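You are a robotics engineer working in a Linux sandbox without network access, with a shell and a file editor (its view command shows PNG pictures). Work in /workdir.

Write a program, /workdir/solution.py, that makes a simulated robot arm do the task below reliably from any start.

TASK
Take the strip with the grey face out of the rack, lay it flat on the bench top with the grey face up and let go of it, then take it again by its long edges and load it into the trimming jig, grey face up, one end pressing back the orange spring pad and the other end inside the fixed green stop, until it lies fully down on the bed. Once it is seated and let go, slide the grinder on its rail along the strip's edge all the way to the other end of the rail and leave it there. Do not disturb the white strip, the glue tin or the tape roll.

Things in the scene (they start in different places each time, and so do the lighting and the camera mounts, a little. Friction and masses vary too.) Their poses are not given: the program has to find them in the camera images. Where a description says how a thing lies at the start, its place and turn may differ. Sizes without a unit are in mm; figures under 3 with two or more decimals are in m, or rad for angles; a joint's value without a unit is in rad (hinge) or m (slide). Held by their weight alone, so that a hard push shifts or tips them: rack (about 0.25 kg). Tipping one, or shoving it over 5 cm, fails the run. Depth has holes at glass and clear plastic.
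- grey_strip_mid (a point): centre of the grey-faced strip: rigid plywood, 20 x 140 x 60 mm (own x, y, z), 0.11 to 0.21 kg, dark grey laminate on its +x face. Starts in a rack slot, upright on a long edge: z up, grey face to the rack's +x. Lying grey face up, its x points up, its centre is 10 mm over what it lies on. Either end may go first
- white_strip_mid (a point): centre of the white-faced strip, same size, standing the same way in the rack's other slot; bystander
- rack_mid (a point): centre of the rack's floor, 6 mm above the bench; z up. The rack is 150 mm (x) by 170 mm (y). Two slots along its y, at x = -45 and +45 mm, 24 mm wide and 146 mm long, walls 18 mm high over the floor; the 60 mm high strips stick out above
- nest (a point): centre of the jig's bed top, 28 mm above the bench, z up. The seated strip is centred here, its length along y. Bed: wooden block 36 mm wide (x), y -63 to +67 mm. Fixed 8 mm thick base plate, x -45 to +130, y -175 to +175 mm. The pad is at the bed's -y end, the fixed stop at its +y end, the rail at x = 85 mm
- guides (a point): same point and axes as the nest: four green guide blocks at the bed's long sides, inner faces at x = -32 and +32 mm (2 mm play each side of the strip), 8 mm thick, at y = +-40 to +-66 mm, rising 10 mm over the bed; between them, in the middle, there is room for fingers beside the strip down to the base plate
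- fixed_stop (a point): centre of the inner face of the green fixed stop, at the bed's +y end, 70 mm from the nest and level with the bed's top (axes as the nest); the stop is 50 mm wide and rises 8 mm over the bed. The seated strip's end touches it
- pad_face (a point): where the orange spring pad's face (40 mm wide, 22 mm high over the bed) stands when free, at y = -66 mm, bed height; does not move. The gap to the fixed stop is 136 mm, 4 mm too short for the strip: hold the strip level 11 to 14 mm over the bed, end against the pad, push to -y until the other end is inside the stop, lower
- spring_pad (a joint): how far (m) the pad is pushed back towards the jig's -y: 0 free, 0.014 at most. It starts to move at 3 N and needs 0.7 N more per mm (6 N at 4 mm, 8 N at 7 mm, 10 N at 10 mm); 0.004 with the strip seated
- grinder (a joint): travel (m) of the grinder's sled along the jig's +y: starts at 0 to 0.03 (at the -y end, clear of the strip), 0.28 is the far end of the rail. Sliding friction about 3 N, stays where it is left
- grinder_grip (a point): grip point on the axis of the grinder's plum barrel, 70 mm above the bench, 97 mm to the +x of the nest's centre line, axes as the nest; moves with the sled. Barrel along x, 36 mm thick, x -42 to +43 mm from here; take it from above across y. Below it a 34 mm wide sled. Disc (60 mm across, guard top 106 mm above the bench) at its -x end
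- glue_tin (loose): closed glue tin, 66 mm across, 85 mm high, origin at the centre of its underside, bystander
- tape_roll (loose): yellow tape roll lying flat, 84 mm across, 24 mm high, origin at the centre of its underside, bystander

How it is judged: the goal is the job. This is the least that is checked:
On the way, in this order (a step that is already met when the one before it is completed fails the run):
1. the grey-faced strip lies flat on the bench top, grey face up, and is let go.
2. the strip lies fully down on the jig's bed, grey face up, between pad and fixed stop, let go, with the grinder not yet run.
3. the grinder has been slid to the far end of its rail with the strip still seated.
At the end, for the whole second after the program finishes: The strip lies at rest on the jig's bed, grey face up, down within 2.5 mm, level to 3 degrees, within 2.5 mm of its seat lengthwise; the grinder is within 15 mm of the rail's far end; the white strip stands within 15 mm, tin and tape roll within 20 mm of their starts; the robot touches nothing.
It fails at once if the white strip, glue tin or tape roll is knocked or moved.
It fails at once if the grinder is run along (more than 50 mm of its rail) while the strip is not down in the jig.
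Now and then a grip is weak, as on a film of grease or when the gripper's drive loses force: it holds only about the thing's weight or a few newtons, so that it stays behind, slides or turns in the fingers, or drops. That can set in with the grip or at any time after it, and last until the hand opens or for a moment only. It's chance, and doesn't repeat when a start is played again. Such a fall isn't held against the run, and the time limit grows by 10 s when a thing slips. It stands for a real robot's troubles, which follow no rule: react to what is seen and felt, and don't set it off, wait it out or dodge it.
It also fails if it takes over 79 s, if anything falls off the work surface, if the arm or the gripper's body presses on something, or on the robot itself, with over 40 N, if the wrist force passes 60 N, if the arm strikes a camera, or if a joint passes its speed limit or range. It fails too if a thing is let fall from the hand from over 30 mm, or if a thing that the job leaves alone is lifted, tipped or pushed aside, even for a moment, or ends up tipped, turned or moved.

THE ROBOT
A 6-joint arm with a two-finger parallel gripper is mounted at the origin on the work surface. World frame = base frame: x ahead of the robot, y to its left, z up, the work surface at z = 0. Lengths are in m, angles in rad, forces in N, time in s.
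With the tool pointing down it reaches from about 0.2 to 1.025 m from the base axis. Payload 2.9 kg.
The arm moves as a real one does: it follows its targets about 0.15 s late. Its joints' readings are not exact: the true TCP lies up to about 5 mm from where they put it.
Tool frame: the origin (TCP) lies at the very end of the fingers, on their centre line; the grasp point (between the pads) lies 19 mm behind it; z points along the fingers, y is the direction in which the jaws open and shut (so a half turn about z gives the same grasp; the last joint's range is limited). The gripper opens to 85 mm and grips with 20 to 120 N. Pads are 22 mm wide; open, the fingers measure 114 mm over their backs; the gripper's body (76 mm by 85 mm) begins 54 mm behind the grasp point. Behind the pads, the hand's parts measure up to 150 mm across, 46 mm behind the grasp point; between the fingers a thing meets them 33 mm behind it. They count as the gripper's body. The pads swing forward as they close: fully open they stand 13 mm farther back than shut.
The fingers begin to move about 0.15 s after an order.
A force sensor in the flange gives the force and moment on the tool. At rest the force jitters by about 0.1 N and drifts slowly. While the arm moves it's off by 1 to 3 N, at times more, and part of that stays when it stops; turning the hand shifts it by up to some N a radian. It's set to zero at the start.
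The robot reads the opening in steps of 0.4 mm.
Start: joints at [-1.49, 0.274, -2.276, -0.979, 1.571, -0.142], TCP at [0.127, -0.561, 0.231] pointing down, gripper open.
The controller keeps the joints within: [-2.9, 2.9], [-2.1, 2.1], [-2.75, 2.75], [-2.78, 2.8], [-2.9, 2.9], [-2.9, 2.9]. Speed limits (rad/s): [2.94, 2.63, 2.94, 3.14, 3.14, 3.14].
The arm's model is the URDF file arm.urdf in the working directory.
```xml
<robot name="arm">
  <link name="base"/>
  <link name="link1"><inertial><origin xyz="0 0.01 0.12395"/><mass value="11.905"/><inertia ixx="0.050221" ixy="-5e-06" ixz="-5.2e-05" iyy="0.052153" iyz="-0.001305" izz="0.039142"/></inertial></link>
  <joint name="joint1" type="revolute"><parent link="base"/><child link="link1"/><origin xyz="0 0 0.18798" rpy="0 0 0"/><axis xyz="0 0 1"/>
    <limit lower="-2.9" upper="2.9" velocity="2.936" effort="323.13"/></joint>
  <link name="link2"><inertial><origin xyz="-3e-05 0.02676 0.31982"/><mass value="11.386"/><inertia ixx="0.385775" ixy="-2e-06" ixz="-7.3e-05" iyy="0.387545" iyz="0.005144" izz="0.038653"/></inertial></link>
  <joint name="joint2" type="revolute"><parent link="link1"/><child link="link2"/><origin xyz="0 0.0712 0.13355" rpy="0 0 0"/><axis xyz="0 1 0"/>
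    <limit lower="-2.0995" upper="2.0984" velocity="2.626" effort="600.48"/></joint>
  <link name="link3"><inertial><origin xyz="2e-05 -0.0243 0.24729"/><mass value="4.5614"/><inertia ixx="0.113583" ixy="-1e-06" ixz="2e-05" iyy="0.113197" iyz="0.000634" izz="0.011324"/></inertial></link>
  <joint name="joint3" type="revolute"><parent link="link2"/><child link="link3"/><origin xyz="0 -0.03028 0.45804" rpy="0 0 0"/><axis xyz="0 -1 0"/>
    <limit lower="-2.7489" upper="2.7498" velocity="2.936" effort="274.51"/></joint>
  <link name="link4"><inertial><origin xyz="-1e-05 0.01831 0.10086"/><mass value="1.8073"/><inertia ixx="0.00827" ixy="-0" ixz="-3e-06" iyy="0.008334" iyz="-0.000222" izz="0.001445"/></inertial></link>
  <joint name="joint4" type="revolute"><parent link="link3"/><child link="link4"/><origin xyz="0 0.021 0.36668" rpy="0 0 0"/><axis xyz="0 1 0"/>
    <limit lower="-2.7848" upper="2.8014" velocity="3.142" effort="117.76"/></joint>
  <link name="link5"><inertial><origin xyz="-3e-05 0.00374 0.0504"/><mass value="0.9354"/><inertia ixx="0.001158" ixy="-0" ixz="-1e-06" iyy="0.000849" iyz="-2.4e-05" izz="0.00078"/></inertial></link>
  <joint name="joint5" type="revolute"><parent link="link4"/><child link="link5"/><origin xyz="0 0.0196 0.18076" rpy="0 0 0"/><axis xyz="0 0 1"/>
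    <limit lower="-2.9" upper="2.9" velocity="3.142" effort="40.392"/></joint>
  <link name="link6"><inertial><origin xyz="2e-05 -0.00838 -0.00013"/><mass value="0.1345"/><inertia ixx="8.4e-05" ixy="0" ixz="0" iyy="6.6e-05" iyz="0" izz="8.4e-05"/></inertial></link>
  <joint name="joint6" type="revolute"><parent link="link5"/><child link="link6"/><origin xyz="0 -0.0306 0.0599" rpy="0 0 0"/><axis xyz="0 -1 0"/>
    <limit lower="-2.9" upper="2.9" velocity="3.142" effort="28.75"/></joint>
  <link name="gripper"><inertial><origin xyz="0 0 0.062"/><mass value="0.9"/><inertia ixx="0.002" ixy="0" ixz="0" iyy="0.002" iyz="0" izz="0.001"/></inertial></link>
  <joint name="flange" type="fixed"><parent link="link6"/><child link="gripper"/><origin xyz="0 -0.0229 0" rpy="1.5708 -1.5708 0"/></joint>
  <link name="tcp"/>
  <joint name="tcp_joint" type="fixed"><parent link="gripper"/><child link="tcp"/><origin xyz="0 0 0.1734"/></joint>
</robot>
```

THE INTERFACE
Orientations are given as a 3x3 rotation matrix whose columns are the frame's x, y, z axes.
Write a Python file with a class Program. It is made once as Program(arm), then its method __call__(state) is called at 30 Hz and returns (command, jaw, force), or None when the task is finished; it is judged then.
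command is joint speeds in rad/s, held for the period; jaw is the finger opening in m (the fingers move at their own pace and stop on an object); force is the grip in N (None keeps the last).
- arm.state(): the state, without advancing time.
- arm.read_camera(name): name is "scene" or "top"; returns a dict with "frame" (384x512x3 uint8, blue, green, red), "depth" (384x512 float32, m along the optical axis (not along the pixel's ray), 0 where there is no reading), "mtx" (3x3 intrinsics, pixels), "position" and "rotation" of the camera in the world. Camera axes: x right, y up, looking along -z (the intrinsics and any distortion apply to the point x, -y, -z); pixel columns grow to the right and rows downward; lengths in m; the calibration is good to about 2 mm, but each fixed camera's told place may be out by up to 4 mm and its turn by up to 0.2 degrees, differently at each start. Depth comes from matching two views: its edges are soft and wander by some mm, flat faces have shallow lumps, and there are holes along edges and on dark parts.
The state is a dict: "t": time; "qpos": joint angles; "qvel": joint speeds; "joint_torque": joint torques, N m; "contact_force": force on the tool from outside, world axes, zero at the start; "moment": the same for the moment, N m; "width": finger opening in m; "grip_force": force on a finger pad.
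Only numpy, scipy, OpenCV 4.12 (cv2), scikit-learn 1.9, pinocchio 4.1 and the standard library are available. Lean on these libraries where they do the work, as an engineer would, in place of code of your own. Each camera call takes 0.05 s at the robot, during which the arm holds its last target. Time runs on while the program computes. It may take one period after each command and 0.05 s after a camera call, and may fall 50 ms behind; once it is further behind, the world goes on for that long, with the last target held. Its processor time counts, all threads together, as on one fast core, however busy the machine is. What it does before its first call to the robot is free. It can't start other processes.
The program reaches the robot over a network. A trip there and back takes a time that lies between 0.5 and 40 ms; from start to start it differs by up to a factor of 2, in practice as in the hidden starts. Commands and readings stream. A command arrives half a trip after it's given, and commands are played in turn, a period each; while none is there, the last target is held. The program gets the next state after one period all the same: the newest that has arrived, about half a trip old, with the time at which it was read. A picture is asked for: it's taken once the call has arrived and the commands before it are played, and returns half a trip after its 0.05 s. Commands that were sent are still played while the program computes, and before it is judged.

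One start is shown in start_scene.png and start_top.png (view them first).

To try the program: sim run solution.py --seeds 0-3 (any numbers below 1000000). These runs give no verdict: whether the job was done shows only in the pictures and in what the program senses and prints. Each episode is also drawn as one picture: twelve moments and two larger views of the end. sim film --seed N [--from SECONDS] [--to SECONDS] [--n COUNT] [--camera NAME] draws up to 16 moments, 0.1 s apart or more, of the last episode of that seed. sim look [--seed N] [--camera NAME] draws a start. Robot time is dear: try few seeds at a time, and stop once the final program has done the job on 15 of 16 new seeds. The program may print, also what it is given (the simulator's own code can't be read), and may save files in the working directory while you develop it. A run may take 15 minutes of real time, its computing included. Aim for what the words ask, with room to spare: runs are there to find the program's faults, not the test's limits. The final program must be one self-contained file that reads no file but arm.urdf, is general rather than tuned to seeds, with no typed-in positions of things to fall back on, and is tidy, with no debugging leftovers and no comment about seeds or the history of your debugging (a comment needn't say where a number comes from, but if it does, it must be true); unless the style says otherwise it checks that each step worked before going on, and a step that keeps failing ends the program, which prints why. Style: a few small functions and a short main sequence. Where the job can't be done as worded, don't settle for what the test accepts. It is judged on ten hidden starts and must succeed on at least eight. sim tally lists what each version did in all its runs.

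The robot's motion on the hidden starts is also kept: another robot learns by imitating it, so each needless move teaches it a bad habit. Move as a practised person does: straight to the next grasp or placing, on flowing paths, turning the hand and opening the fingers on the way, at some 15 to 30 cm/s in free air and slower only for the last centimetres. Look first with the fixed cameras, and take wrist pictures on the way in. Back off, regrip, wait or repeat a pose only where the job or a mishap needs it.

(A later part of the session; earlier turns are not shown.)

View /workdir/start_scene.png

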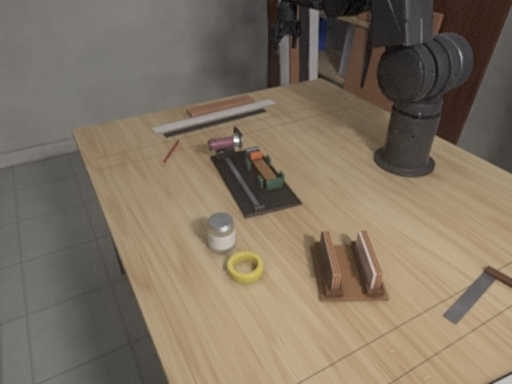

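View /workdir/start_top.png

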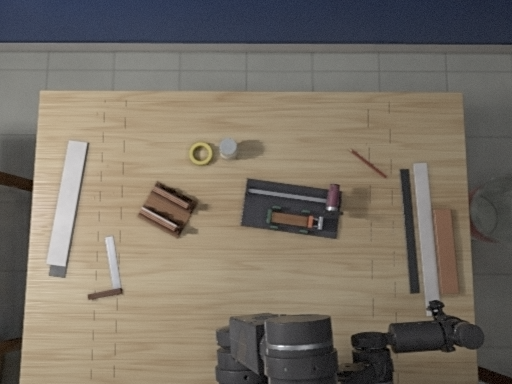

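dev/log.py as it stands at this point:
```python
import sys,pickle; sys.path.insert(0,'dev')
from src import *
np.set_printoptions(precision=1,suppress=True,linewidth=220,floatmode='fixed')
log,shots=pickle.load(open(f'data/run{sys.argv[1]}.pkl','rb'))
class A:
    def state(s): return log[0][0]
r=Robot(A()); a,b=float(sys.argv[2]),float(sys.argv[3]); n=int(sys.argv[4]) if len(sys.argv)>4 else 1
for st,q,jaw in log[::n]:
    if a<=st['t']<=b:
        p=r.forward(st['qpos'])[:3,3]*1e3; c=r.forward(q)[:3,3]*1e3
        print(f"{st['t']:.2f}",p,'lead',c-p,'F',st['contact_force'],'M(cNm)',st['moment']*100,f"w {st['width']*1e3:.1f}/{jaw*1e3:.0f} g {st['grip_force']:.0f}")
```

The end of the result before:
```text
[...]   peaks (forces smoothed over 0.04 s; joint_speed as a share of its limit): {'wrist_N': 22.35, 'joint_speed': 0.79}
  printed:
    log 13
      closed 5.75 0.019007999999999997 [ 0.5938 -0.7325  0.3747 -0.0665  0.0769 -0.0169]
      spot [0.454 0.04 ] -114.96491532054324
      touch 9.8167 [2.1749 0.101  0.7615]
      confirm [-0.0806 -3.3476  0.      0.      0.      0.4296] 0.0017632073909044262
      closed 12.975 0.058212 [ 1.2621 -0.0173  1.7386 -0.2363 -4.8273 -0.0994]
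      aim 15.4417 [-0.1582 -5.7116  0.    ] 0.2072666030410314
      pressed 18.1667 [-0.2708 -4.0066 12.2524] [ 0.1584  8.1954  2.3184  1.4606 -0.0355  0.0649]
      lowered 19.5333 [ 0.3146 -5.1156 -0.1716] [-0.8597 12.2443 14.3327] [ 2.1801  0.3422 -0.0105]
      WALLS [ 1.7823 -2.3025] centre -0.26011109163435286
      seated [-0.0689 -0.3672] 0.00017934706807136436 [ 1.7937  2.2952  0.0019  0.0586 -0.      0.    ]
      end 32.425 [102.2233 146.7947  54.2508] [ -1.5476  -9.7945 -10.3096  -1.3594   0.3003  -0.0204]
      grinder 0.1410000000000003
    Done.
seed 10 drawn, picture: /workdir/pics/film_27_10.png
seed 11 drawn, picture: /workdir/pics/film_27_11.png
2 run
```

```bash
cd /workdir; python dev/log.py 14 15.2 22.6 3; echo; python dev/log.py 12 19.4 23.6 3
```

```bash
cd /workdir; sed -n '/^class Robot/,$p' dev/src.py
```

```text
15.28 [ 565.3 -160.1   61.3] lead [-0.3 -0.1 -0.3] F [ 0.3  0.5 -1.5] M(cNm) [-1.5 -0.7 -1.1] w 58.2/0 g 64
15.45 [ 565.3 -160.1   61.3] lead [ 0.2  2.0 -2.5] F [-0.1  0.4 -1.3] M(cNm) [-1.7 -0.1 -1.3] w 58.2/0 g 64
15.55 [ 565.7 -160.3   61.7] lead [ 0.9  6.1 -6.8] F [ 0.3  0.3 -1.3] M(cNm) [-0.2 -1.3 -0.3] w 58.2/0 g 64
15.65 [ 566.5 -159.9   60.5] lead [ 0.3  6.6 -6.5] F [ 0.5  0.1 -1.0] M(cNm) [-3.9  0.6 -1.9] w 58.2/0 g 64
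15.75 [ 566.8 -157.0   56.3] lead [-0.0  4.9 -4.0] F [ 0.2 -0.3 -0.8] M(cNm) [ 1.8  2.9 -0.1] w 58.2/0 g 64
15.85 [ 566.8 -154.5   53.5] lead [ 0.0  2.9 -2.9] F [ 0.6  0.0 -1.8] M(cNm) [ 1.8  1.7 -0.1] w 58.2/0 g 64
15.95 [ 567.2 -153.0   52.3] lead [-0.5  1.5 -3.4] F [ 0.1 -0.1 -1.4] M(cNm) [3.2 1.4 1.0] w 58.2/0 g 64
16.05 [ 567.3 -152.2   51.0] lead [-0.7  0.4 -3.7] F [ 0.2 -0.1 -0.9] M(cNm) [-0.2  1.8 -1.3] w 58.2/0 g 64
16.15 [ 567.1 -151.9   49.1] lead [-0.6 -0.2 -3.6] F [ 0.3 -0.2 -0.9] M(cNm) [-1.8 -0.1  1.1] w 58.2/0 g 64
16.25 [ 566.7 -151.8   47.2] lead [-0.2 -0.7 -3.4] F [ 0.4 -0.0 -1.0] M(cNm) [-0.2  0.6 -1.1] w 58.2/0 g 64
16.35 [ 566.7 -151.8   45.4] lead [-0.2 -1.1 -3.3] F [ 0.5 -0.2 -1.3] M(cNm) [-0.5  1.8 -1.5] w 58.2/0 g 64
16.45 [ 567.2 -152.0   43.9] lead [-0.8 -1.5  0.5] F [ 0.2  0.6 -1.2] M(cNm) [-0.5 -0.8 -0.8] w 58.2/0 g 64
16.55 [ 567.2 -152.0   42.9] lead [-1.1 -3.2  1.6] F [ 0.4  0.5 -0.9] M(cNm) [-0.7 -0.3 -0.9] w 58.2/0 g 64
16.65 [ 567.2 -152.0   42.9] lead [-1.3 -4.9  1.8] F [ 0.2  1.0 -1.5] M(cNm) [ 1.9 -0.5 -1.0] w 58.2/0 g 64
16.75 [ 566.9 -153.3   42.9] lead [-1.2 -5.3  2.0] F [ 0.2  0.4 -1.0] M(cNm) [-0.5  2.4 -3.3] w 58.2/0 g 64
16.85 [ 565.6 -155.4   42.2] lead [-0.0 -4.9  2.9] F [-0.3  0.5 -0.5] M(cNm) [ 1.4  3.6 -1.7] w 58.2/0 g 64
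16.95 [ 564.8 -157.7   42.2] lead [ 1.0 -4.3  3.3] F [ 0.2  0.3 -1.6] M(cNm) [ 0.3  3.7 -1.8] w 58.2/0 g 64
17.05 [ 565.5 -160.2   43.9] lead [ 0.4 -3.0  1.6] F [-0.3  1.4 -2.1] M(cNm) [-2.6 -1.0 -1.9] w 58.2/0 g 64
17.15 [ 566.3 -162.2   45.4] lead [-0.5 -1.5 -0.3] F [-0.7  3.8 -1.6] M(cNm) [ 65.5   5.4 -10.3] w 58.2/0 g 64
17.25 [ 566.4 -163.2   45.8] lead [-0.8 -1.0 -1.2] F [-0.2  4.4 -2.2] M(cNm) [ 78.1   1.3 -10.3] w 58.2/0 g 64
17.35 [ 566.3 -163.8   45.8] lead [-0.9 -0.9 -1.8] F [ 0.9  4.6 -2.0] M(cNm) [ 83.3 -17.8  -5.9] w 58.2/0 g 64
17.45 [ 566.2 -164.3   45.8] lead [-1.0 -0.9 -2.4] F [ 1.9  4.6 -2.3] M(cNm) [ 87.1 -34.7  -0.9] w 58.2/0 g 64
17.55 [ 566.0 -164.8   45.9] lead [-1.0 -0.9 -3.0] F [ 1.9  5.2 -2.6] M(cNm) [ 91.4 -36.8   1.8] w 58.2/0 g 64
17.65 [ 565.8 -165.3   45.9] lead [-1.0 -0.8 -3.6] F [ 1.9  5.5 -2.3] M(cNm) [100.3 -41.9   1.2] w 58.2/0 g 64
17.75 [ 565.9 -165.9   46.1] lead [-1.2 -0.7 -4.4] F [-0.0  5.9 -2.4] M(cNm) [115.0  -3.2 -13.5] w 58.2/0 g 64
17.85 [ 566.0 -166.5   46.4] lead [-1.5 -0.6 -5.4] F [ 0.2  7.0 -2.6] M(cNm) [123.1  -3.4 -16.4] w 58.2/0 g 64
17.95 [ 565.9 -167.0   45.8] lead [-1.6 -0.6 -5.5] F [ 0.7  6.5 -0.3] M(cNm) [118.2 -13.1  -8.9] w 58.2/0 g 65
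18.05 [ 566.0 -167.6   45.2] lead [-2.0 -0.5 -5.3] F [ 0.5  7.2 -0.2] M(cNm) [125.2  -1.8 -15.0] w 58.2/0 g 65
18.15 [ 565.9 -168.1   44.6] lead [-2.2 -0.5 -5.1] F [ 0.5  7.6 -0.4] M(cNm) [129.5 -10.7 -14.2] w 58.2/0 g 65
18.25 [ 565.7 -168.5   44.1] lead [-2.2 -0.5 -4.8] F [ 1.1  8.0 -0.0] M(cNm) [135.2 -21.9  -9.2] w 58.2/0 g 65
18.35 [ 565.6 -169.0   43.9] lead [-2.2 -0.5 -4.6] F [ 1.7  8.5 -0.1] M(cNm) [142.2 -23.7  -8.7] w 58.2/0 g 65
18.45 [ 565.6 -169.3   43.7] lead [-2.1  1.3 -5.1] F [1.0 8.6 0.9] M(cNm) [142.6 -19.9  -9.8] w 58.2/0 g 65
18.55 [ 565.6 -169.5   43.7] lead [-2.2  1.3 -6.7] F [-0.4  8.6 -0.1] M(cNm) [149.6   7.5 -20.6] w 58.2/0 g 65
18.65 [ 565.6 -169.5   43.1] lead [-2.5  1.1 -7.9] F [0.6 8.7 0.3] M(cNm) [147.6 -11.6 -13.6] w 58.2/0 g 65
18.75 [ 565.3 -169.4   41.5] lead [-2.3  0.8 -7.9] F [ 1.2  8.7 -0.4] M(cNm) [146.9 -19.3 -10.7] w 58.2/0 g 65
18.85 [ 565.0 -169.2   39.6] lead [-2.0  0.4 -7.7] F [2.3 9.9 4.5] M(cNm) [153.6 -58.4   1.6] w 58.2/0 g 65
18.95 [ 565.2 -169.3   38.3] lead [-2.2  0.4  2.0] F [-6.0 13.0 16.8] M(cNm) [176.9  57.3  -2.6] w 58.2/0 g 66
19.05 [ 565.1 -169.3   38.6] lead [-2.2  0.0  2.9] F [-0.1  7.0  9.0] M(cNm) [ 71.4 -26.2  -1.9] w 58.2/0 g 66
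19.15 [ 565.0 -169.2   40.2] lead [-2.2 -0.5  2.8] F [ 0.6  8.3 -1.0] M(cNm) [143.4 -18.7 -11.5] w 58.2/0 g 65
19.25 [ 565.1 -169.5   41.7] lead [-2.4 -0.5  1.8] F [ 0.6  8.4 -2.7] M(cNm) [167.2 -14.4 -12.5] w 58.2/0 g 65
19.35 [ 565.3 -170.1   43.1] lead [-2.9  0.1 -0.7] F [-0.0  9.2 -2.8] M(cNm) [173.9 -10.4 -15.6] w 58.2/0 g 65
19.45 [ 565.4 -170.4   43.7] lead [-3.7  0.5 -3.0] F [ 0.9  9.0 -2.8] M(cNm) [176.2 -22.4 -11.0] w 58.2/0 g 65
19.55 [ 565.3 -170.6   43.7] lead [-4.3  0.8 -4.7] F [ 1.8  8.8 -3.0] M(cNm) [175.4 -41.6  -4.3] w 58.2/0 g 65
19.65 [ 565.7 -170.9   44.1] lead [-5.3  1.3 -6.9] F [-0.6  9.6 -2.7] M(cNm) [183.7   1.5 -19.6] w 58.2/0 g 65
19.75 [ 566.5 -171.5   44.8] lead [-7.0  2.2 -9.2] F [-1.1  9.7 -2.1] M(cNm) [186.9  17.2 -24.5] w 58.2/0 g 65
19.85 [ 566.7 -171.7   43.7] lead [-8.2  2.8 -9.8] F [0.3 9.7 0.8] M(cNm) [176.6  -9.0 -13.9] w 58.2/0 g 65
19.95 [ 566.2 -171.5   42.0] lead [-8.6  3.0 -9.8] F [2.1 9.3 0.2] M(cNm) [173.3 -35.8  -6.6] w 58.2/0 g 65
20.05 [ 565.0 -171.0   40.1] lead [-8.1  2.8 -9.6] F [ 1.9  8.6 -0.2] M(cNm) [165.8 -36.8  -5.2] w 58.2/0 g 65
20.15 [ 564.6 -170.7   38.8] lead [-8.0  2.7  1.0] F [ 4.1 11.0  6.8] M(cNm) [167.7 -93.6  11.9] w 58.2/0 g 66
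20.25 [ 563.7 -170.3   37.4] lead [-6.7  2.1  2.6] F [3.9 8.3 0.9] M(cNm) [158.8 -59.6   1.2] w 58.2/0 g 65
20.35 [ 561.7 -169.3   38.2] lead [-3.3  0.9  2.4] F [ 2.7  8.5 -4.0] M(cNm) [164.2 -47.2   3.0] w 58.2/0 g 65
20.45 [ 561.7 -169.4   40.8] lead [-1.8  0.5  0.5] F [ 0.8  8.2 -2.4] M(cNm) [169.1 -14.5  -9.9] w 58.2/0 g 65
20.55 [ 561.4 -169.2   41.3] lead [ 0.0 -0.1  0.6] F [ 3.3  8.2 -1.9] M(cNm) [158.9 -56.5   5.1] w 58.2/0 g 65
20.65 [ 560.6 -168.9   40.8] lead [ 2.3 -0.8  1.8] F [ 1.7  8.0 -0.9] M(cNm) [147.9 -38.5  -0.2] w 58.2/0 g 65
20.75 [ 561.2 -169.1   40.9] lead [ 3.1 -0.9  2.4] F [-1.4  8.6 -2.2] M(cNm) [160.9  25.8 -23.5] w 58.2/0 g 65
20.85 [ 562.7 -169.8   41.5] lead [ 2.2 -0.4  2.0] F [-0.7  8.7 -2.0] M(cNm) [169.9  16.9 -23.1] w 58.2/0 g 65
20.95 [ 564.1 -170.4   42.2] lead [1.0 0.2 0.2] F [-0.9  9.5 -2.5] M(cNm) [176.2  14.6 -23.7] w 58.2/0 g 65
21.05 [ 564.8 -170.8   42.6] lead [ 0.4  0.7 -1.9] F [-0.7  9.7 -1.9] M(cNm) [180.7  15.7 -24.0] w 58.2/0 g 65
21.15 [ 565.2 -171.0   42.8] lead [-0.1  1.1 -3.8] F [-1.0  9.8 -2.4] M(cNm) [183.7  17.6 -26.4] w 58.2/0 g 65
21.25 [ 565.7 -171.2   43.0] lead [-0.6  1.5 -5.7] F [-1.4  9.4 -2.1] M(cNm) [186.6  18.4 -24.9] w 58.2/0 g 65
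21.35 [ 566.1 -171.4   42.9] lead [-1.3  2.0 -7.3] F [-1.7  9.9 -1.0] M(cNm) [182.2  27.4 -29.8] w 58.2/0 g 65
21.45 [ 566.3 -171.5   41.6] lead [-1.8  2.4 -7.7] F [ 1.0 10.0 -0.0] M(cNm) [174.6 -12.0 -14.8] w 58.2/0 g 65
21.55 [ 566.1 -171.4   39.8] lead [-2.0  2.6 -7.7] F [ 1.7 10.8  3.0] M(cNm) [180.4 -40.1 -10.1] w 58.2/0 g 65
21.65 [ 566.7 -171.7   39.4] lead [-2.7  2.8  1.3] F [-9.1 13.2 31.8] M(cNm) [220.4  74.7 -29.3] w 58.2/0 g 69
21.75 [ 566.6 -171.6   39.6] lead [-3.0  2.3  2.1] F [4.2 8.7 6.0] M(cNm) [ 140.1 -108.2   -4.9] w 58.2/0 g 66
21.85 [ 566.3 -171.4   40.8] lead [-3.3  1.6  2.3] F [ 2.1  9.4 -3.5] M(cNm) [189.5 -38.4  -9.5] w 58.2/0 g 65
21.95 [ 566.7 -171.6   42.7] lead [-4.0  1.7  0.9] F [ 0.8  9.3 -2.6] M(cNm) [194.3 -11.8 -18.1] w 58.2/0 g 65
22.05 [ 567.2 -171.9   44.1] lead [-4.4  1.9 -0.6] F [ 0.2  9.4 -2.9] M(cNm) [195.8  -9.4 -18.7] w 58.2/72 g 65
22.15 [ 567.4 -171.9   44.7] lead [-4.6  2.0 -1.2] F [ 0.2  9.6 -2.8] M(cNm) [199.0 -11.4 -19.4] w 58.2/72 g 65
22.25 [ 567.4 -172.1   44.8] lead [-4.6  2.1 -1.3] F [ 0.1 -0.1  0.2] M(cNm) [-1.6 -0.6 -0.8] w 67.7/72 g 0
22.35 [ 566.7 -171.8   44.5] lead [-3.9  1.8 -1.0] F [-0.0  0.1  0.1] M(cNm) [-2.5 -1.1 -1.1] w 72.1/72 g 0
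22.45 [ 565.2 -171.0   44.3] lead [-2.4  1.1 -0.0] F [ 0.6 -0.3  0.0] M(cNm) [-1.8 -1.8 -0.8] w 72.1/72 g 0
22.55 [ 564.1 -170.6   44.3] lead [-1.3  0.6  3.5] F [ 0.6 -0.1 -0.3] M(cNm) [-1.6  1.4 -1.5] w 72.1/72 g 0

19.42 [472.4 -86.5  63.0] lead [-1.6  0.1 -2.2] F [ 1.2 -0.5  0.0] M(cNm) [-1.0 -0.0 -1.7] w 58.2/0 g 64
19.58 [472.1 -86.4  62.2] lead [-1.4 -0.4 -1.6] F [ 0.8 -0.9 -0.5] M(cNm) [-2.2  0.2 -1.2] w 58.2/0 g 64
19.68 [471.8 -86.7  61.7] lead [-3.0 -4.0 -3.4] F [ 1.2 -0.4 -0.4] M(cNm) [ 0.4 -0.7 -0.3] w 58.2/0 g 64
19.78 [471.8 -88.3  61.3] lead [-5.7 -7.8 -6.3] F [ 1.4  0.2 -0.5] M(cNm) [ 3.4  0.2 -1.6] w 58.2/0 g 64
19.88 [471.1 -92.8  59.4] lead [-5.9 -5.1 -5.5] F [ 1.0 -0.1 -0.6] M(cNm) [ 0.6 -2.2 -1.6] w 58.2/0 g 64
19.98 [467.6 -96.9  55.1] lead [-2.9 -1.4 -2.4] F [ 0.2  0.0 -0.6] M(cNm) [-2.1  0.3 -1.2] w 58.2/0 g 64
20.08 [465.2 -98.2  52.7] lead [-0.6  0.0 -1.7] F [ 0.5  0.3 -1.1] M(cNm) [ 0.2  1.5 -1.8] w 58.2/0 g 64
20.18 [465.2 -98.6  52.4] lead [-0.5  0.5 -3.1] F [ 0.7  0.2 -0.4] M(cNm) [ 0.8 -0.8 -3.5] w 58.2/0 g 64
20.28 [465.1 -98.6  51.2] lead [-0.4  0.6 -3.6] F [ 0.8 -0.6 -0.4] M(cNm) [-0.2 -0.2 -0.6] w 58.2/0 g 64
20.38 [464.6 -98.4  49.3] lead [ 0.2  0.6 -3.4] F [ 0.9 -0.4 -0.9] M(cNm) [-2.3  0.3 -0.5] w 58.2/0 g 64
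20.48 [463.9 -98.1  47.3] lead [ 1.1  0.4 -3.1] F [ 0.6 -0.4 -0.5] M(cNm) [-1.8  2.1 -1.4] w 58.2/0 g 64
20.58 [463.3 -97.8  45.4] lead [ 2.2  0.1 -2.9] F [ 0.7 -0.6  0.2] M(cNm) [-3.8  1.3 -0.2] w 58.2/0 g 64
20.68 [462.7 -97.6  43.5] lead [ 3.1 -0.7  0.6] F [ 0.3  0.0 -1.1] M(cNm) [-1.8  0.9 -1.6] w 58.2/0 g 64
20.78 [463.5 -97.9  42.5] lead [ 2.6 -2.2  1.8] F [ 0.3 -0.4  0.2] M(cNm) [-1.4 -0.2  0.1] w 58.2/0 g 64
20.88 [465.1 -98.6  42.8] lead [ 0.9 -3.2  1.6] F [ 0.5 -0.6 -0.8] M(cNm) [-3.7 -0.8 -0.6] w 58.2/0 g 64
20.98 [465.3 -98.8  42.1] lead [ 0.4 -4.7  2.6] F [ 0.2 -0.2 -1.1] M(cNm) [-0.5  1.7  2.0] w 58.2/0 g 64
21.08 [ 465.1 -100.2   42.0] lead [ 0.3 -5.0  3.0] F [ 0.4 -0.2 -1.4] M(cNm) [-4.1  0.4 -0.9] w 58.2/0 g 64
21.18 [ 465.3 -102.5   43.4] lead [-0.3 -4.3  1.8] F [ 0.1 -0.2 -1.5] M(cNm) [-3.2 -0.5 -1.8] w 58.2/0 g 64
21.28 [ 465.5 -104.9   44.7] lead [-0.9 -3.1  0.2] F [ 0.7  3.5 -1.4] M(cNm) [70.0  2.6  1.8] w 58.2/0 g 64
21.38 [ 465.4 -106.6   45.3] lead [-1.1 -1.9 -0.8] F [ 1.8  4.6 -1.9] M(cNm) [ 93.6 -12.1   7.3] w 58.2/0 g 64
21.48 [ 465.1 -107.8   45.3] lead [-1.2 -1.1 -1.3] F [ 2.3  5.3 -1.5] M(cNm) [105.1 -39.9  16.2] w 58.2/0 g 64
21.58 [ 465.0 -108.6   45.3] lead [-1.4 -0.9 -1.8] F [ 3.0  5.4 -1.6] M(cNm) [113.8 -48.4  19.0] w 58.2/0 g 64
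21.68 [ 464.9 -109.1   45.3] lead [-1.7 -0.8 -2.3] F [ 3.9  6.4 -1.4] M(cNm) [117.9 -54.4  21.5] w 58.2/0 g 64
21.78 [ 465.1 -109.8   45.7] lead [-2.2 -0.6 -3.2] F [ 0.3  6.9 -2.0] M(cNm) [140.6   8.1   3.1] w 58.2/0 g 64
21.88 [ 465.5 -110.5   46.3] lead [-3.2 -0.2 -4.5] F [ 0.3  7.1 -2.2] M(cNm) [150.0  12.7   2.3] w 58.2/0 g 64
21.98 [ 465.7 -111.2   46.5] lead [-4.0  0.0 -5.5] F [-0.1  7.7 -1.8] M(cNm) [158.8  22.1  -1.0] w 58.2/0 g 64
22.08 [ 465.6 -111.8   45.9] lead [-4.1  1.8 -6.1] F [-0.2  8.9  0.6] M(cNm) [151.4   8.7   4.7] w 58.2/0 g 65
22.18 [ 465.6 -111.9   45.3] lead [-4.7  1.8 -7.1] F [1.9 8.3 1.1] M(cNm) [148.0 -25.1  15.1] w 58.2/0 g 65
22.28 [ 465.6 -111.9   44.3] lead [-5.3  1.7 -7.8] F [2.5 7.9 1.0] M(cNm) [145.7 -36.8  20.5] w 58.2/0 g 65
22.38 [ 465.3 -111.8   42.6] lead [-5.5  1.4 -7.8] F [3.0 7.3 1.0] M(cNm) [142.2 -42.2  23.0] w 58.2/0 g 65
22.48 [ 464.9 -111.6   40.8] lead [-5.5  1.1 -7.7] F [2.2 7.5 1.8] M(cNm) [142.3 -41.9  20.0] w 58.2/0 g 65
22.58 [ 464.4 -111.8   39.1] lead [-5.4  1.1 -7.7] F [ 3.0  7.9 -2.4] M(cNm) [156.6 -51.3  26.6] w 58.2/0 g 64
22.68 [ 463.8 -111.9   37.3] lead [-5.0  1.2 -7.4] F [2.9 8.3 0.0] M(cNm) [146.3 -49.1  23.9] w 58.2/0 g 65
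22.78 [ 463.2 -112.0   35.5] lead [-4.4  1.1 -6.6] F [3.5 8.0 1.0] M(cNm) [147.7 -47.5  25.2] w 58.2/0 g 65
22.88 [ 462.9 -111.9   34.1] lead [-3.9  1.0 -5.8] F [8.4 7.9 2.9] M(cNm) [ 136.1 -152.0   51.1] w 58.2/0 g 65
22.98 [ 462.7 -111.9   33.4] lead [-3.7  0.9 -5.5] F [13.2  7.0  4.2] M(cNm) [ 116.5 -243.4   75.1] w 58.2/0 g 65
23.08 [ 462.7 -111.9   33.0] lead [-3.5  0.7 -5.6] F [15.7  6.7  4.8] M(cNm) [ 111.4 -284.7   85.3] w 58.2/0 g 65
23.18 [ 462.6 -111.9   32.7] lead [-3.3  0.6 -5.8] F [16.5  6.3  5.1] M(cNm) [ 108.7 -300.5   88.6] w 58.2/0 g 65
23.28 [ 462.7 -112.0   32.1] lead [-3.3  0.7  1.0] F [12.1  6.0  7.8] M(cNm) [ 117.3 -211.3   75.2] w 58.2/0 g 65
23.38 [ 462.9 -112.1   32.0] lead [-3.4  0.7  1.1] F [ 4.0 10.1 18.4] M(cNm) [197.0 -45.5  53.2] w 58.2/75 g 67
23.48 [ 462.7 -112.0   32.6] lead [-3.2  0.7  0.5] F [15.3  4.9 -2.2] M(cNm) [  96.2 -280.3   89.1] w 59.0/75 g 44
23.58 [ 462.9 -112.5   34.0] lead [-3.4  1.2 -0.9] F [ 0.6 -0.6  1.0] M(cNm) [-1.4  0.5 -0.4] w 72.1/75 g 0
```

```text
class Robot:
    """The arm. Motions are generators that yield joint speeds."""

    def __init__(self, arm):
        self.arm, self.model = arm, pin.buildModelFromUrdf('arm.urdf')
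        self.data, self.tcp = self.model.createData(), self.model.getFrameId('tcp')
        self.state = arm.state()
        self.q, self.jaw = np.array(self.state['qpos']), .085

    @property
    def hand(self):
        return self.forward(np.array(self.state['qpos']))

    @property
    def target(self):
        return self.forward(self.q)

    def forward(self, q):
        pin.framesForwardKinematics(self.model, self.data, q)
        return self.data.oMf[self.tcp].homogeneous.copy()

    def inverse(self, T, q):
        """Joints near q for pose T. At a joint's limit the place is kept and the hand leans."""
        weights = np.array([1, 1, 1, .1, .1, .1])
        for _ in range(3):
            J = pin.computeFrameJacobian(self.model, self.data, q, self.tcp, pin.LOCAL_WORLD_ALIGNED)
            error = difference(self.forward(q), T)
            q = q + lsq_linear(J * weights[:, None], error * weights, (-LIMITS - q, LIMITS - q), 'bvls').x
        return q

    def joints_at(self, T):
        """The joints after a move to pose T."""
        start, q = polar(self.target), self.q
        for share in np.linspace(0, 1, 9)[1:]:
            q = self.inverse(cartesian(shifted(start, share * difference(start, polar(T)))), q)
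        return q

    def handy(self, T):
        """Of the two equal grasps, the one that turns the last joint least and leaves it room."""
        def effort(grasp):
            last = self.joints_at(grasp)[5]
            return abs(last - self.q[5]) + .7 * abs(last)
        return min((T, T @ HALF_TURN), key=effort)

    def feeler(self):
        """A function that gives force and moment on the hand beyond what they are now."""
        def wrench():
            return np.r_[self.state['contact_force'], self.state['moment']]
        zero = wrench()
        return lambda: wrench() - zero

    def holds(self, thickness):
        return abs(self.state['width'] - thickness) < .007

    def step(self, T):
        speeds = (self.inverse(T, self.q) - self.q) / DT
        speeds /= max(1, (abs(speeds) / self.model.velocityLimit).max() / .8)
        self.q = self.q + speeds * DT
        return speeds

    def wait(self, seconds):
        for _ in range(round(seconds / DT)):
            yield np.zeros(6)

    def move(self, *legs, holding=None):
        """Flow through legs of (pose, speed[, jaw]) on arcs about the base, minding a held thickness."""
        poses = [polar(self.target)] + [polar(leg[0]) for leg in legs]
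        steps = [difference(a, b) for a, b in zip(poses, poses[1:])]
        spans = [max(norm(d[:3] * [1, P[0, 3] + d[0] / 2, 1]) / leg[1], norm(d[3:]) / TURN, DT)
                 for P, d, leg in zip(poses, steps, legs)]
        starts = np.cumsum([0] + spans)
        easing = np.hanning(7 + round(30 * max(leg[1] for leg in legs)))[1:-1]
        ticks = np.arange(int(starts[-1] / DT) + 2) * DT
        shares = [np.convolve(np.diff(np.clip((ticks - t) / span, 0, 1)), easing / easing.sum()).cumsum()
                  for t, span in zip(starts, spans)]
        for progress in np.transpose(shares):
            if holding and not self.holds(holding):
                raise Mishap('the strip slipped out of the fingers')
            P = poses[0]
            for share, d, leg in zip(progress, steps, legs):
                P = shifted(P, share * d)
                if share > .15 and len(leg) > 2:
                    self.jaw = leg[2]
            yield self.step(cartesian(P))

    def creep(self, goal, way, force, beyond=0.):
        """Feel along a unit direction to the goal, or a little beyond. Returns whether the force was met.

        The joints stick, so the hand is steered onto the line by its measured place.
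        """
        feel = self.feeler()
        while True:
            gap, lead = (goal - self.hand)[:3, 3], (self.target - self.hand)[:3, 3] @ way
            met = -feel()[:3] @ way > force or norm(feel()[:3]) > 20
            if met or gap @ way < MM - beyond or lead > .015:
                yield self.step(pose(-(lead + met * MM) * way) @ self.target)
                return met
            speed = np.clip(3 * (gap @ way - 2 * MM), TOUCH, WARY) if beyond else WARY
            yield self.step(pose((speed * way + 2.5 * (gap - (gap @ way) * way)) * DT) @ self.target)

    def fingers(self, jaw):
        """Open or close the fingers and wait until they stand still."""
        self.jaw = jaw
        yield from self.wait(.2)
        widths = [self.state['width']]
        while len(widths) < 3 or (np.ptp(widths[-3:]) > .5 * MM and len(widths) < 45):
            yield from self.wait(DT)
            widths.append(self.state['width'])


# ---------------------------------------------------------------- the job

def leaning(spot):
    """Pose of the strip with a long edge on the bench, ready to lie down on the spot."""
    return spot @ pose(.03 * X, (np.pi / 2 - TILT) * Y) @ pose(-.03 * X)


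def choose_spot(robot, bench, held=None):
    """Pose on the free bench with the least travel and turning on the way to the jig.

    The hand leans sideways or a little inwards there: leaning outwards would bring the wrist down on the bench.
    """
    places = GRID[::4, ::4][abs(norm(GRID[::4, ::4], axis=-1) - .64) < .185][:, None]
    headings = np.arctan2(places[..., 1], places[..., 0]) + np.radians([-120, -105, -90, 90, 105, 120])
    ahead = np.dstack([np.cos(headings), np.sin(headings), 0 * headings])
    spare = np.inf
    for x, y, need in ((0, 0, .08), (0, .045, .06), (0, -.045, .06), (-.08, 0, .06), (-.14, 0, .06)):
        cells = (places + x * ahead + y * np.cross(Z, ahead) - GRID[0, 0])[..., :2] / CELL
        spare = np.minimum(spare, ndimage.map_coordinates(bench.room, np.moveaxis(cells, -1, 0), order=1) - need)
    turning = np.arccos((ahead @ bench.strip[:3, 2]).clip(-1, 1)) + np.arccos(abs(np.cos(headings - yaw(bench.jig))))
    travel = norm(places - bench.strip[:3, 3], axis=-1) + norm(places - bench.jig[:3, 3], axis=-1)
    cost = travel + .1 * turning - 3 * np.minimum(spare, .025)
    for i, j in np.argwhere(spare > 0)[np.argsort(cost[spare > 0])][:200]:
        spot = pose(places[i, 0], headings[i, j] * Z)
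        if held is None or (abs(robot.joints_at(leaning(spot) @ held)) < LIMITS - .15).all():
            return spot
    raise Failed('there is no free place on the bench to lay the strip')


def take_standing(robot, bench):
    """Take the standing strip by its faces. Returns the hand's pose relative to the strip."""
    strip = bench.strip
    grasp = robot.handy(strip @ inv(STANDING) @ pose(.035 * Z) @ DOWN)
    yield from robot.move((raised(grasp, .085), FAST, .045), (raised(grasp, .03), FAST), (grasp, NEAR))
    feel = robot.feeler()  #D
    yield from robot.fingers(0)
    print('  closed', robot.state['t'], robot.state['width'], feel())  #D
    if not robot.holds(.02):
        raise Mishap('the fingers missed the standing strip')
    return inv(strip) @ grasp


def take_lying(robot, bench):
    """Take the lying strip by its long edges. Returns the hand's pose relative to the strip."""
    strip = bench.strip
    grasp = robot.handy(strip @ pose(MM * Z) @ DOWN)
    above = [(raised(grasp, .05), FAST, .085)] if norm((grasp - robot.target)[:2, 3]) > .015 else []
    if on_bench(strip):
        yield from robot.move(*above, (raised(grasp, .03), FAST, .085), (grasp, NEAR))
    else:
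        yield from robot.move(*above, (grasp @ pose(-.022 * Z), NEAR, .08))
        yield from robot.wait(.2)
        if (yield from robot.creep(grasp, grasp[:3, 2], 5)):
            yield from robot.move((robot.hand @ pose(-.008 * Z), NEAR))     # the pads swing forward as they close
    yield from robot.fingers(0)
    print('  closed', robot.state['t'], robot.state['width'], difference(grasp, robot.hand) * 1e3)  #D
    if not robot.holds(.058):
        raise Mishap('the fingers missed the lying strip')
    return inv(strip) @ shifted(grasp, difference(grasp, robot.hand) * [1, 1, 1, 0, 0, 0])


def carry(robot, bench, goal, thickness):
    """Lift the strip clear of everything on the way and bring the hand down to the goal."""
    start, height = robot.target, bench.safe_height(robot.target, goal)
    below = .035 if stands(bench.strip) else 0
    lift, drop = (max(height + below - T[2, 3], .03) for T in (start, goal))
    yield from robot.move((raised(start, .02), 1.5 * NEAR), (raised(start, lift), FAST), (raised(goal, drop), FAST),
                          (raised(goal, .02), FAST), (goal, NEAR), holding=thickness)


def lay_flat(robot, bench):
    """Lean the strip on a long edge, then draw the lower finger away so that it sinks onto its back."""
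    held = yield from take_standing(robot, bench)
    spot = choose_spot(robot, bench, held)
    lean = leaning(spot) @ held
    print('  spot', spot[:2, 3], np.degrees(yaw(spot)))  #D
    yield from carry(robot, bench, raised(lean, .017), .02)
    yield from robot.wait(.15)
    touched = yield from robot.creep(lean, -Z, 3, beyond=.012)
    print('  touch', robot.state['t'], difference(lean, robot.hand)[:3] * 1e3)  #D
    if not touched or not robot.holds(.02):
        raise Mishap('the strip did not meet the bench')
    bench.strip = spot
    yield from robot.fingers(.032)
    free = pose(-.035 * spot[:3, 0]) @ robot.target
    yield from robot.move((free, NEAR), (pose(.035 * Z - .015 * spot[:3, 0]) @ free, FAST),
                          (raised(robot.handy(spot @ DOWN), .065), FAST, .085))
    if not bench.confirm():
        raise Mishap('the strip is not lying grey face up where it was laid')


def put_back(robot, bench, spot):
    """Put a strip held by its long edges down on the bench, where it comes to lie level."""
    hand = robot.handy(spot @ DOWN)
    yield from carry(robot, bench, raised(hand, .028), .058)
    yield from robot.wait(.15)
    yield from robot.creep(hand, -Z, 3, beyond=.009)
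    bench.strip = spot
    yield from robot.fingers(.085)
    yield from robot.move((raised(hand, .065), FAST))
    if not bench.confirm():
        raise Mishap('the strip is not lying grey face up where it was put')


def aim(robot, bench, held):
    """Bring the strip over the bed and see where it really is. Returns the hand's pose for a seated strip,
    or None if the strip has shifted in the fingers."""
    bed, ahead = raised(bench.jig, BED), pose(.012 * bench.jig[:3, 1] + .03 * Z)
    if (robot.handy(bed @ held) - bed @ held)[:3, 1].any():
        held = HALF_TURN @ held
    yield from carry(robot, bench, ahead @ bed @ held, .058)
    yield from robot.wait(.3)
    view = bench.look()
    believed = pose((robot.hand - robot.target)[:3, 3] - LOOKS_LOWER * Z) @ ahead @ bed
    seen = fit([view], fit([view], believed, STRIP, (0, 1)), STRIP, (0, 1))
    error = (seen - believed)[:3, 3]
    print('  aim', robot.state['t'], error * 1e3, height_error(view, raised(seen, LOOKS_LOWER)) * 1e3)  #D
    if norm(error) < .018 and abs(height_error(view, raised(seen, LOOKS_LOWER))) < .0045:
        return pose(-error) @ bed @ held


def load(robot, bench, seat):
    """Press the pad back with one end, lower the strip between the guides and let go."""
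    axes = bench.jig[:3, :3]

    def place(x, y, z):
        return pose(axes @ [x, y, z]) @ seat

    def offset():
        return (robot.hand - seat)[:3, 3] @ axes

    yield from robot.move((place(0, .01, .023), NEAR), holding=.058)
    if (yield from robot.creep(place(0, .01, .0125), -Z, 4)):
        raise Mishap('the strip met the jig too early')
    feel = robot.feeler()
    pressed = yield from robot.creep(place(0, -.002, .0125), -axes[:, 1], 8, beyond=.008)
    x, y = 0, offset()[1] - MM
    print('  pressed', robot.state['t'], offset() * 1e3, feel())  #D
    for _ in range(3):
        touched = yield from robot.creep(place(x, y, 0), -Z, 7, beyond=.005)
        force, moment = feel().reshape(2, 3) @ axes
        print('  lowered', robot.state['t'], offset() * 1e3, force, moment)  #D
        if not (pressed and touched) or offset()[2] < .004:
            break
        x += 2.2 * MM * np.sign(moment[1] + .18 * force[0])     # away from the guide that bears the strip
        yield from robot.move((place(x, y, .0125), WARY), holding=.058)
    if not (pressed and touched) or offset()[2] > .004:
        raise Mishap('the strip did not go down between pad and stop')
    yield from PROBE(robot, place, offset, axes, x, y)  #D
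    bench.strip = raised(bench.jig, BED)
    yield from robot.fingers(.075)


def reach_grinder(robot, bench):
    """Put the open fingers either side of the barrel."""
    grip = robot.handy(bench.jig @ pose((.102, bench.grinder, .054), np.pi / 2 * Z) @ DOWN)
    yield from robot.move((raised(robot.target, .025), 1.5 * NEAR), (raised(robot.target, .125 - robot.target[2, 3]), FAST),
                          (raised(grip, .07), FAST, .06), (raised(grip, .035), FAST), (grip, NEAR))


def run_grinder(robot, bench):
    """Slide the grinder to the rail's end. The fingers just enclose the barrel: a tight grip would fight the rail."""
    along, grip = bench.jig[:3, 1], robot.target

    def place(y):
        return pose((y - bench.grinder) * along) @ grip

    yield from robot.fingers(.038)
    yield from robot.move(*[(place(y), .18) for y in np.linspace(bench.grinder, .112, 9)[1:]], (place(.13), NEAR))
    feel = robot.feeler()  #D
    yield from robot.creep(place(.145), along, 7, beyond=.012)
    print('  end', robot.state['t'], apply(inv(bench.jig), robot.hand[:3, 3]) * 1e3, feel())  #D
    yield from robot.fingers(.048)
    yield from robot.move((raised(robot.target, .03), 1.5 * NEAR), (raised(robot.target, .085), FAST))
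    yield from robot.wait(.2)
    bench.grinder = find_grinder(bench.look(), bench.jig)
    print('  grinder', bench.grinder)  #D
    return bench.grinder > .135


def recover(robot, bench):
    """Let go, get the hand out of the way and find the strip."""
    yield from robot.fingers(min(max(robot.state['width'] + .014, .032), .078))
    back = robot.target @ pose(-.03 * Z)
    clear = pose(back[:3, 3] * [1, 1, 0] + max(back[2, 3], .125) * Z, yaw(back) * Z) @ pose(rotvec=np.pi * X)
    yield from robot.move(*[(back, NEAR)] * bool(robot.target[2, 3] < .09), (clear, FAST))
    if not ((stands(bench.strip) or on_bench(bench.strip)) and bench.confirm()):
        yield from robot.move((pose(.08 * Z, -.7 * Z) @ clear, FAST))
        yield from robot.wait(.2)
        bench.search()


def seat_strip(robot, bench):
    """One try, from wherever the strip is. Returns whether it is seated and the hand is at the grinder."""
    if in_seat(bench.strip, bench.jig):
        yield from reach_grinder(robot, bench)
        return True
    if stands(bench.strip):
        yield from lay_flat(robot, bench)
    elif not on_bench(bench.strip):
        yield from take_lying(robot, bench)
        yield from put_back(robot, bench, choose_spot(robot, bench))
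    held = yield from take_lying(robot, bench)
    seat = yield from aim(robot, bench, held)
    if seat is None:
        print('The strip has shifted in the fingers.')
        yield from put_back(robot, bench, bench.strip)
        return False
    yield from load(robot, bench, seat)
    yield from reach_grinder(robot, bench)
    if not bench.seated():
        raise Mishap('the strip is not in its seat')
    return True


def main(robot):
    bench = Bench(robot)
    for _ in range(TRIES):
        try:
            if (yield from seat_strip(robot, bench)):
                break
        except Mishap as mishap:
            print(f"{robot.state['t']:.1f} s: {mishap}")
            yield from recover(robot, bench)
    else:
        raise Failed(f'the strip is not seated after {TRIES} tries')
    if not (yield from run_grinder(robot, bench)):
        yield from reach_grinder(robot, bench)
        if not (yield from run_grinder(robot, bench)):
            raise Failed('the grinder does not reach the end of its rail')
    print('Done.')


class Program:
    def __init__(self, arm):
        self.robot = Robot(arm)
        self.job = main(self.robot)

    def __call__(self, state):
        self.robot.state = state
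        try:
            speeds = next(self.job, None)
        except (Failed, Mishap) as reason:
            print('Stopped:', reason)
            return None
        return None if speeds is None else (speeds, self.robot.jaw, GRIP)
```

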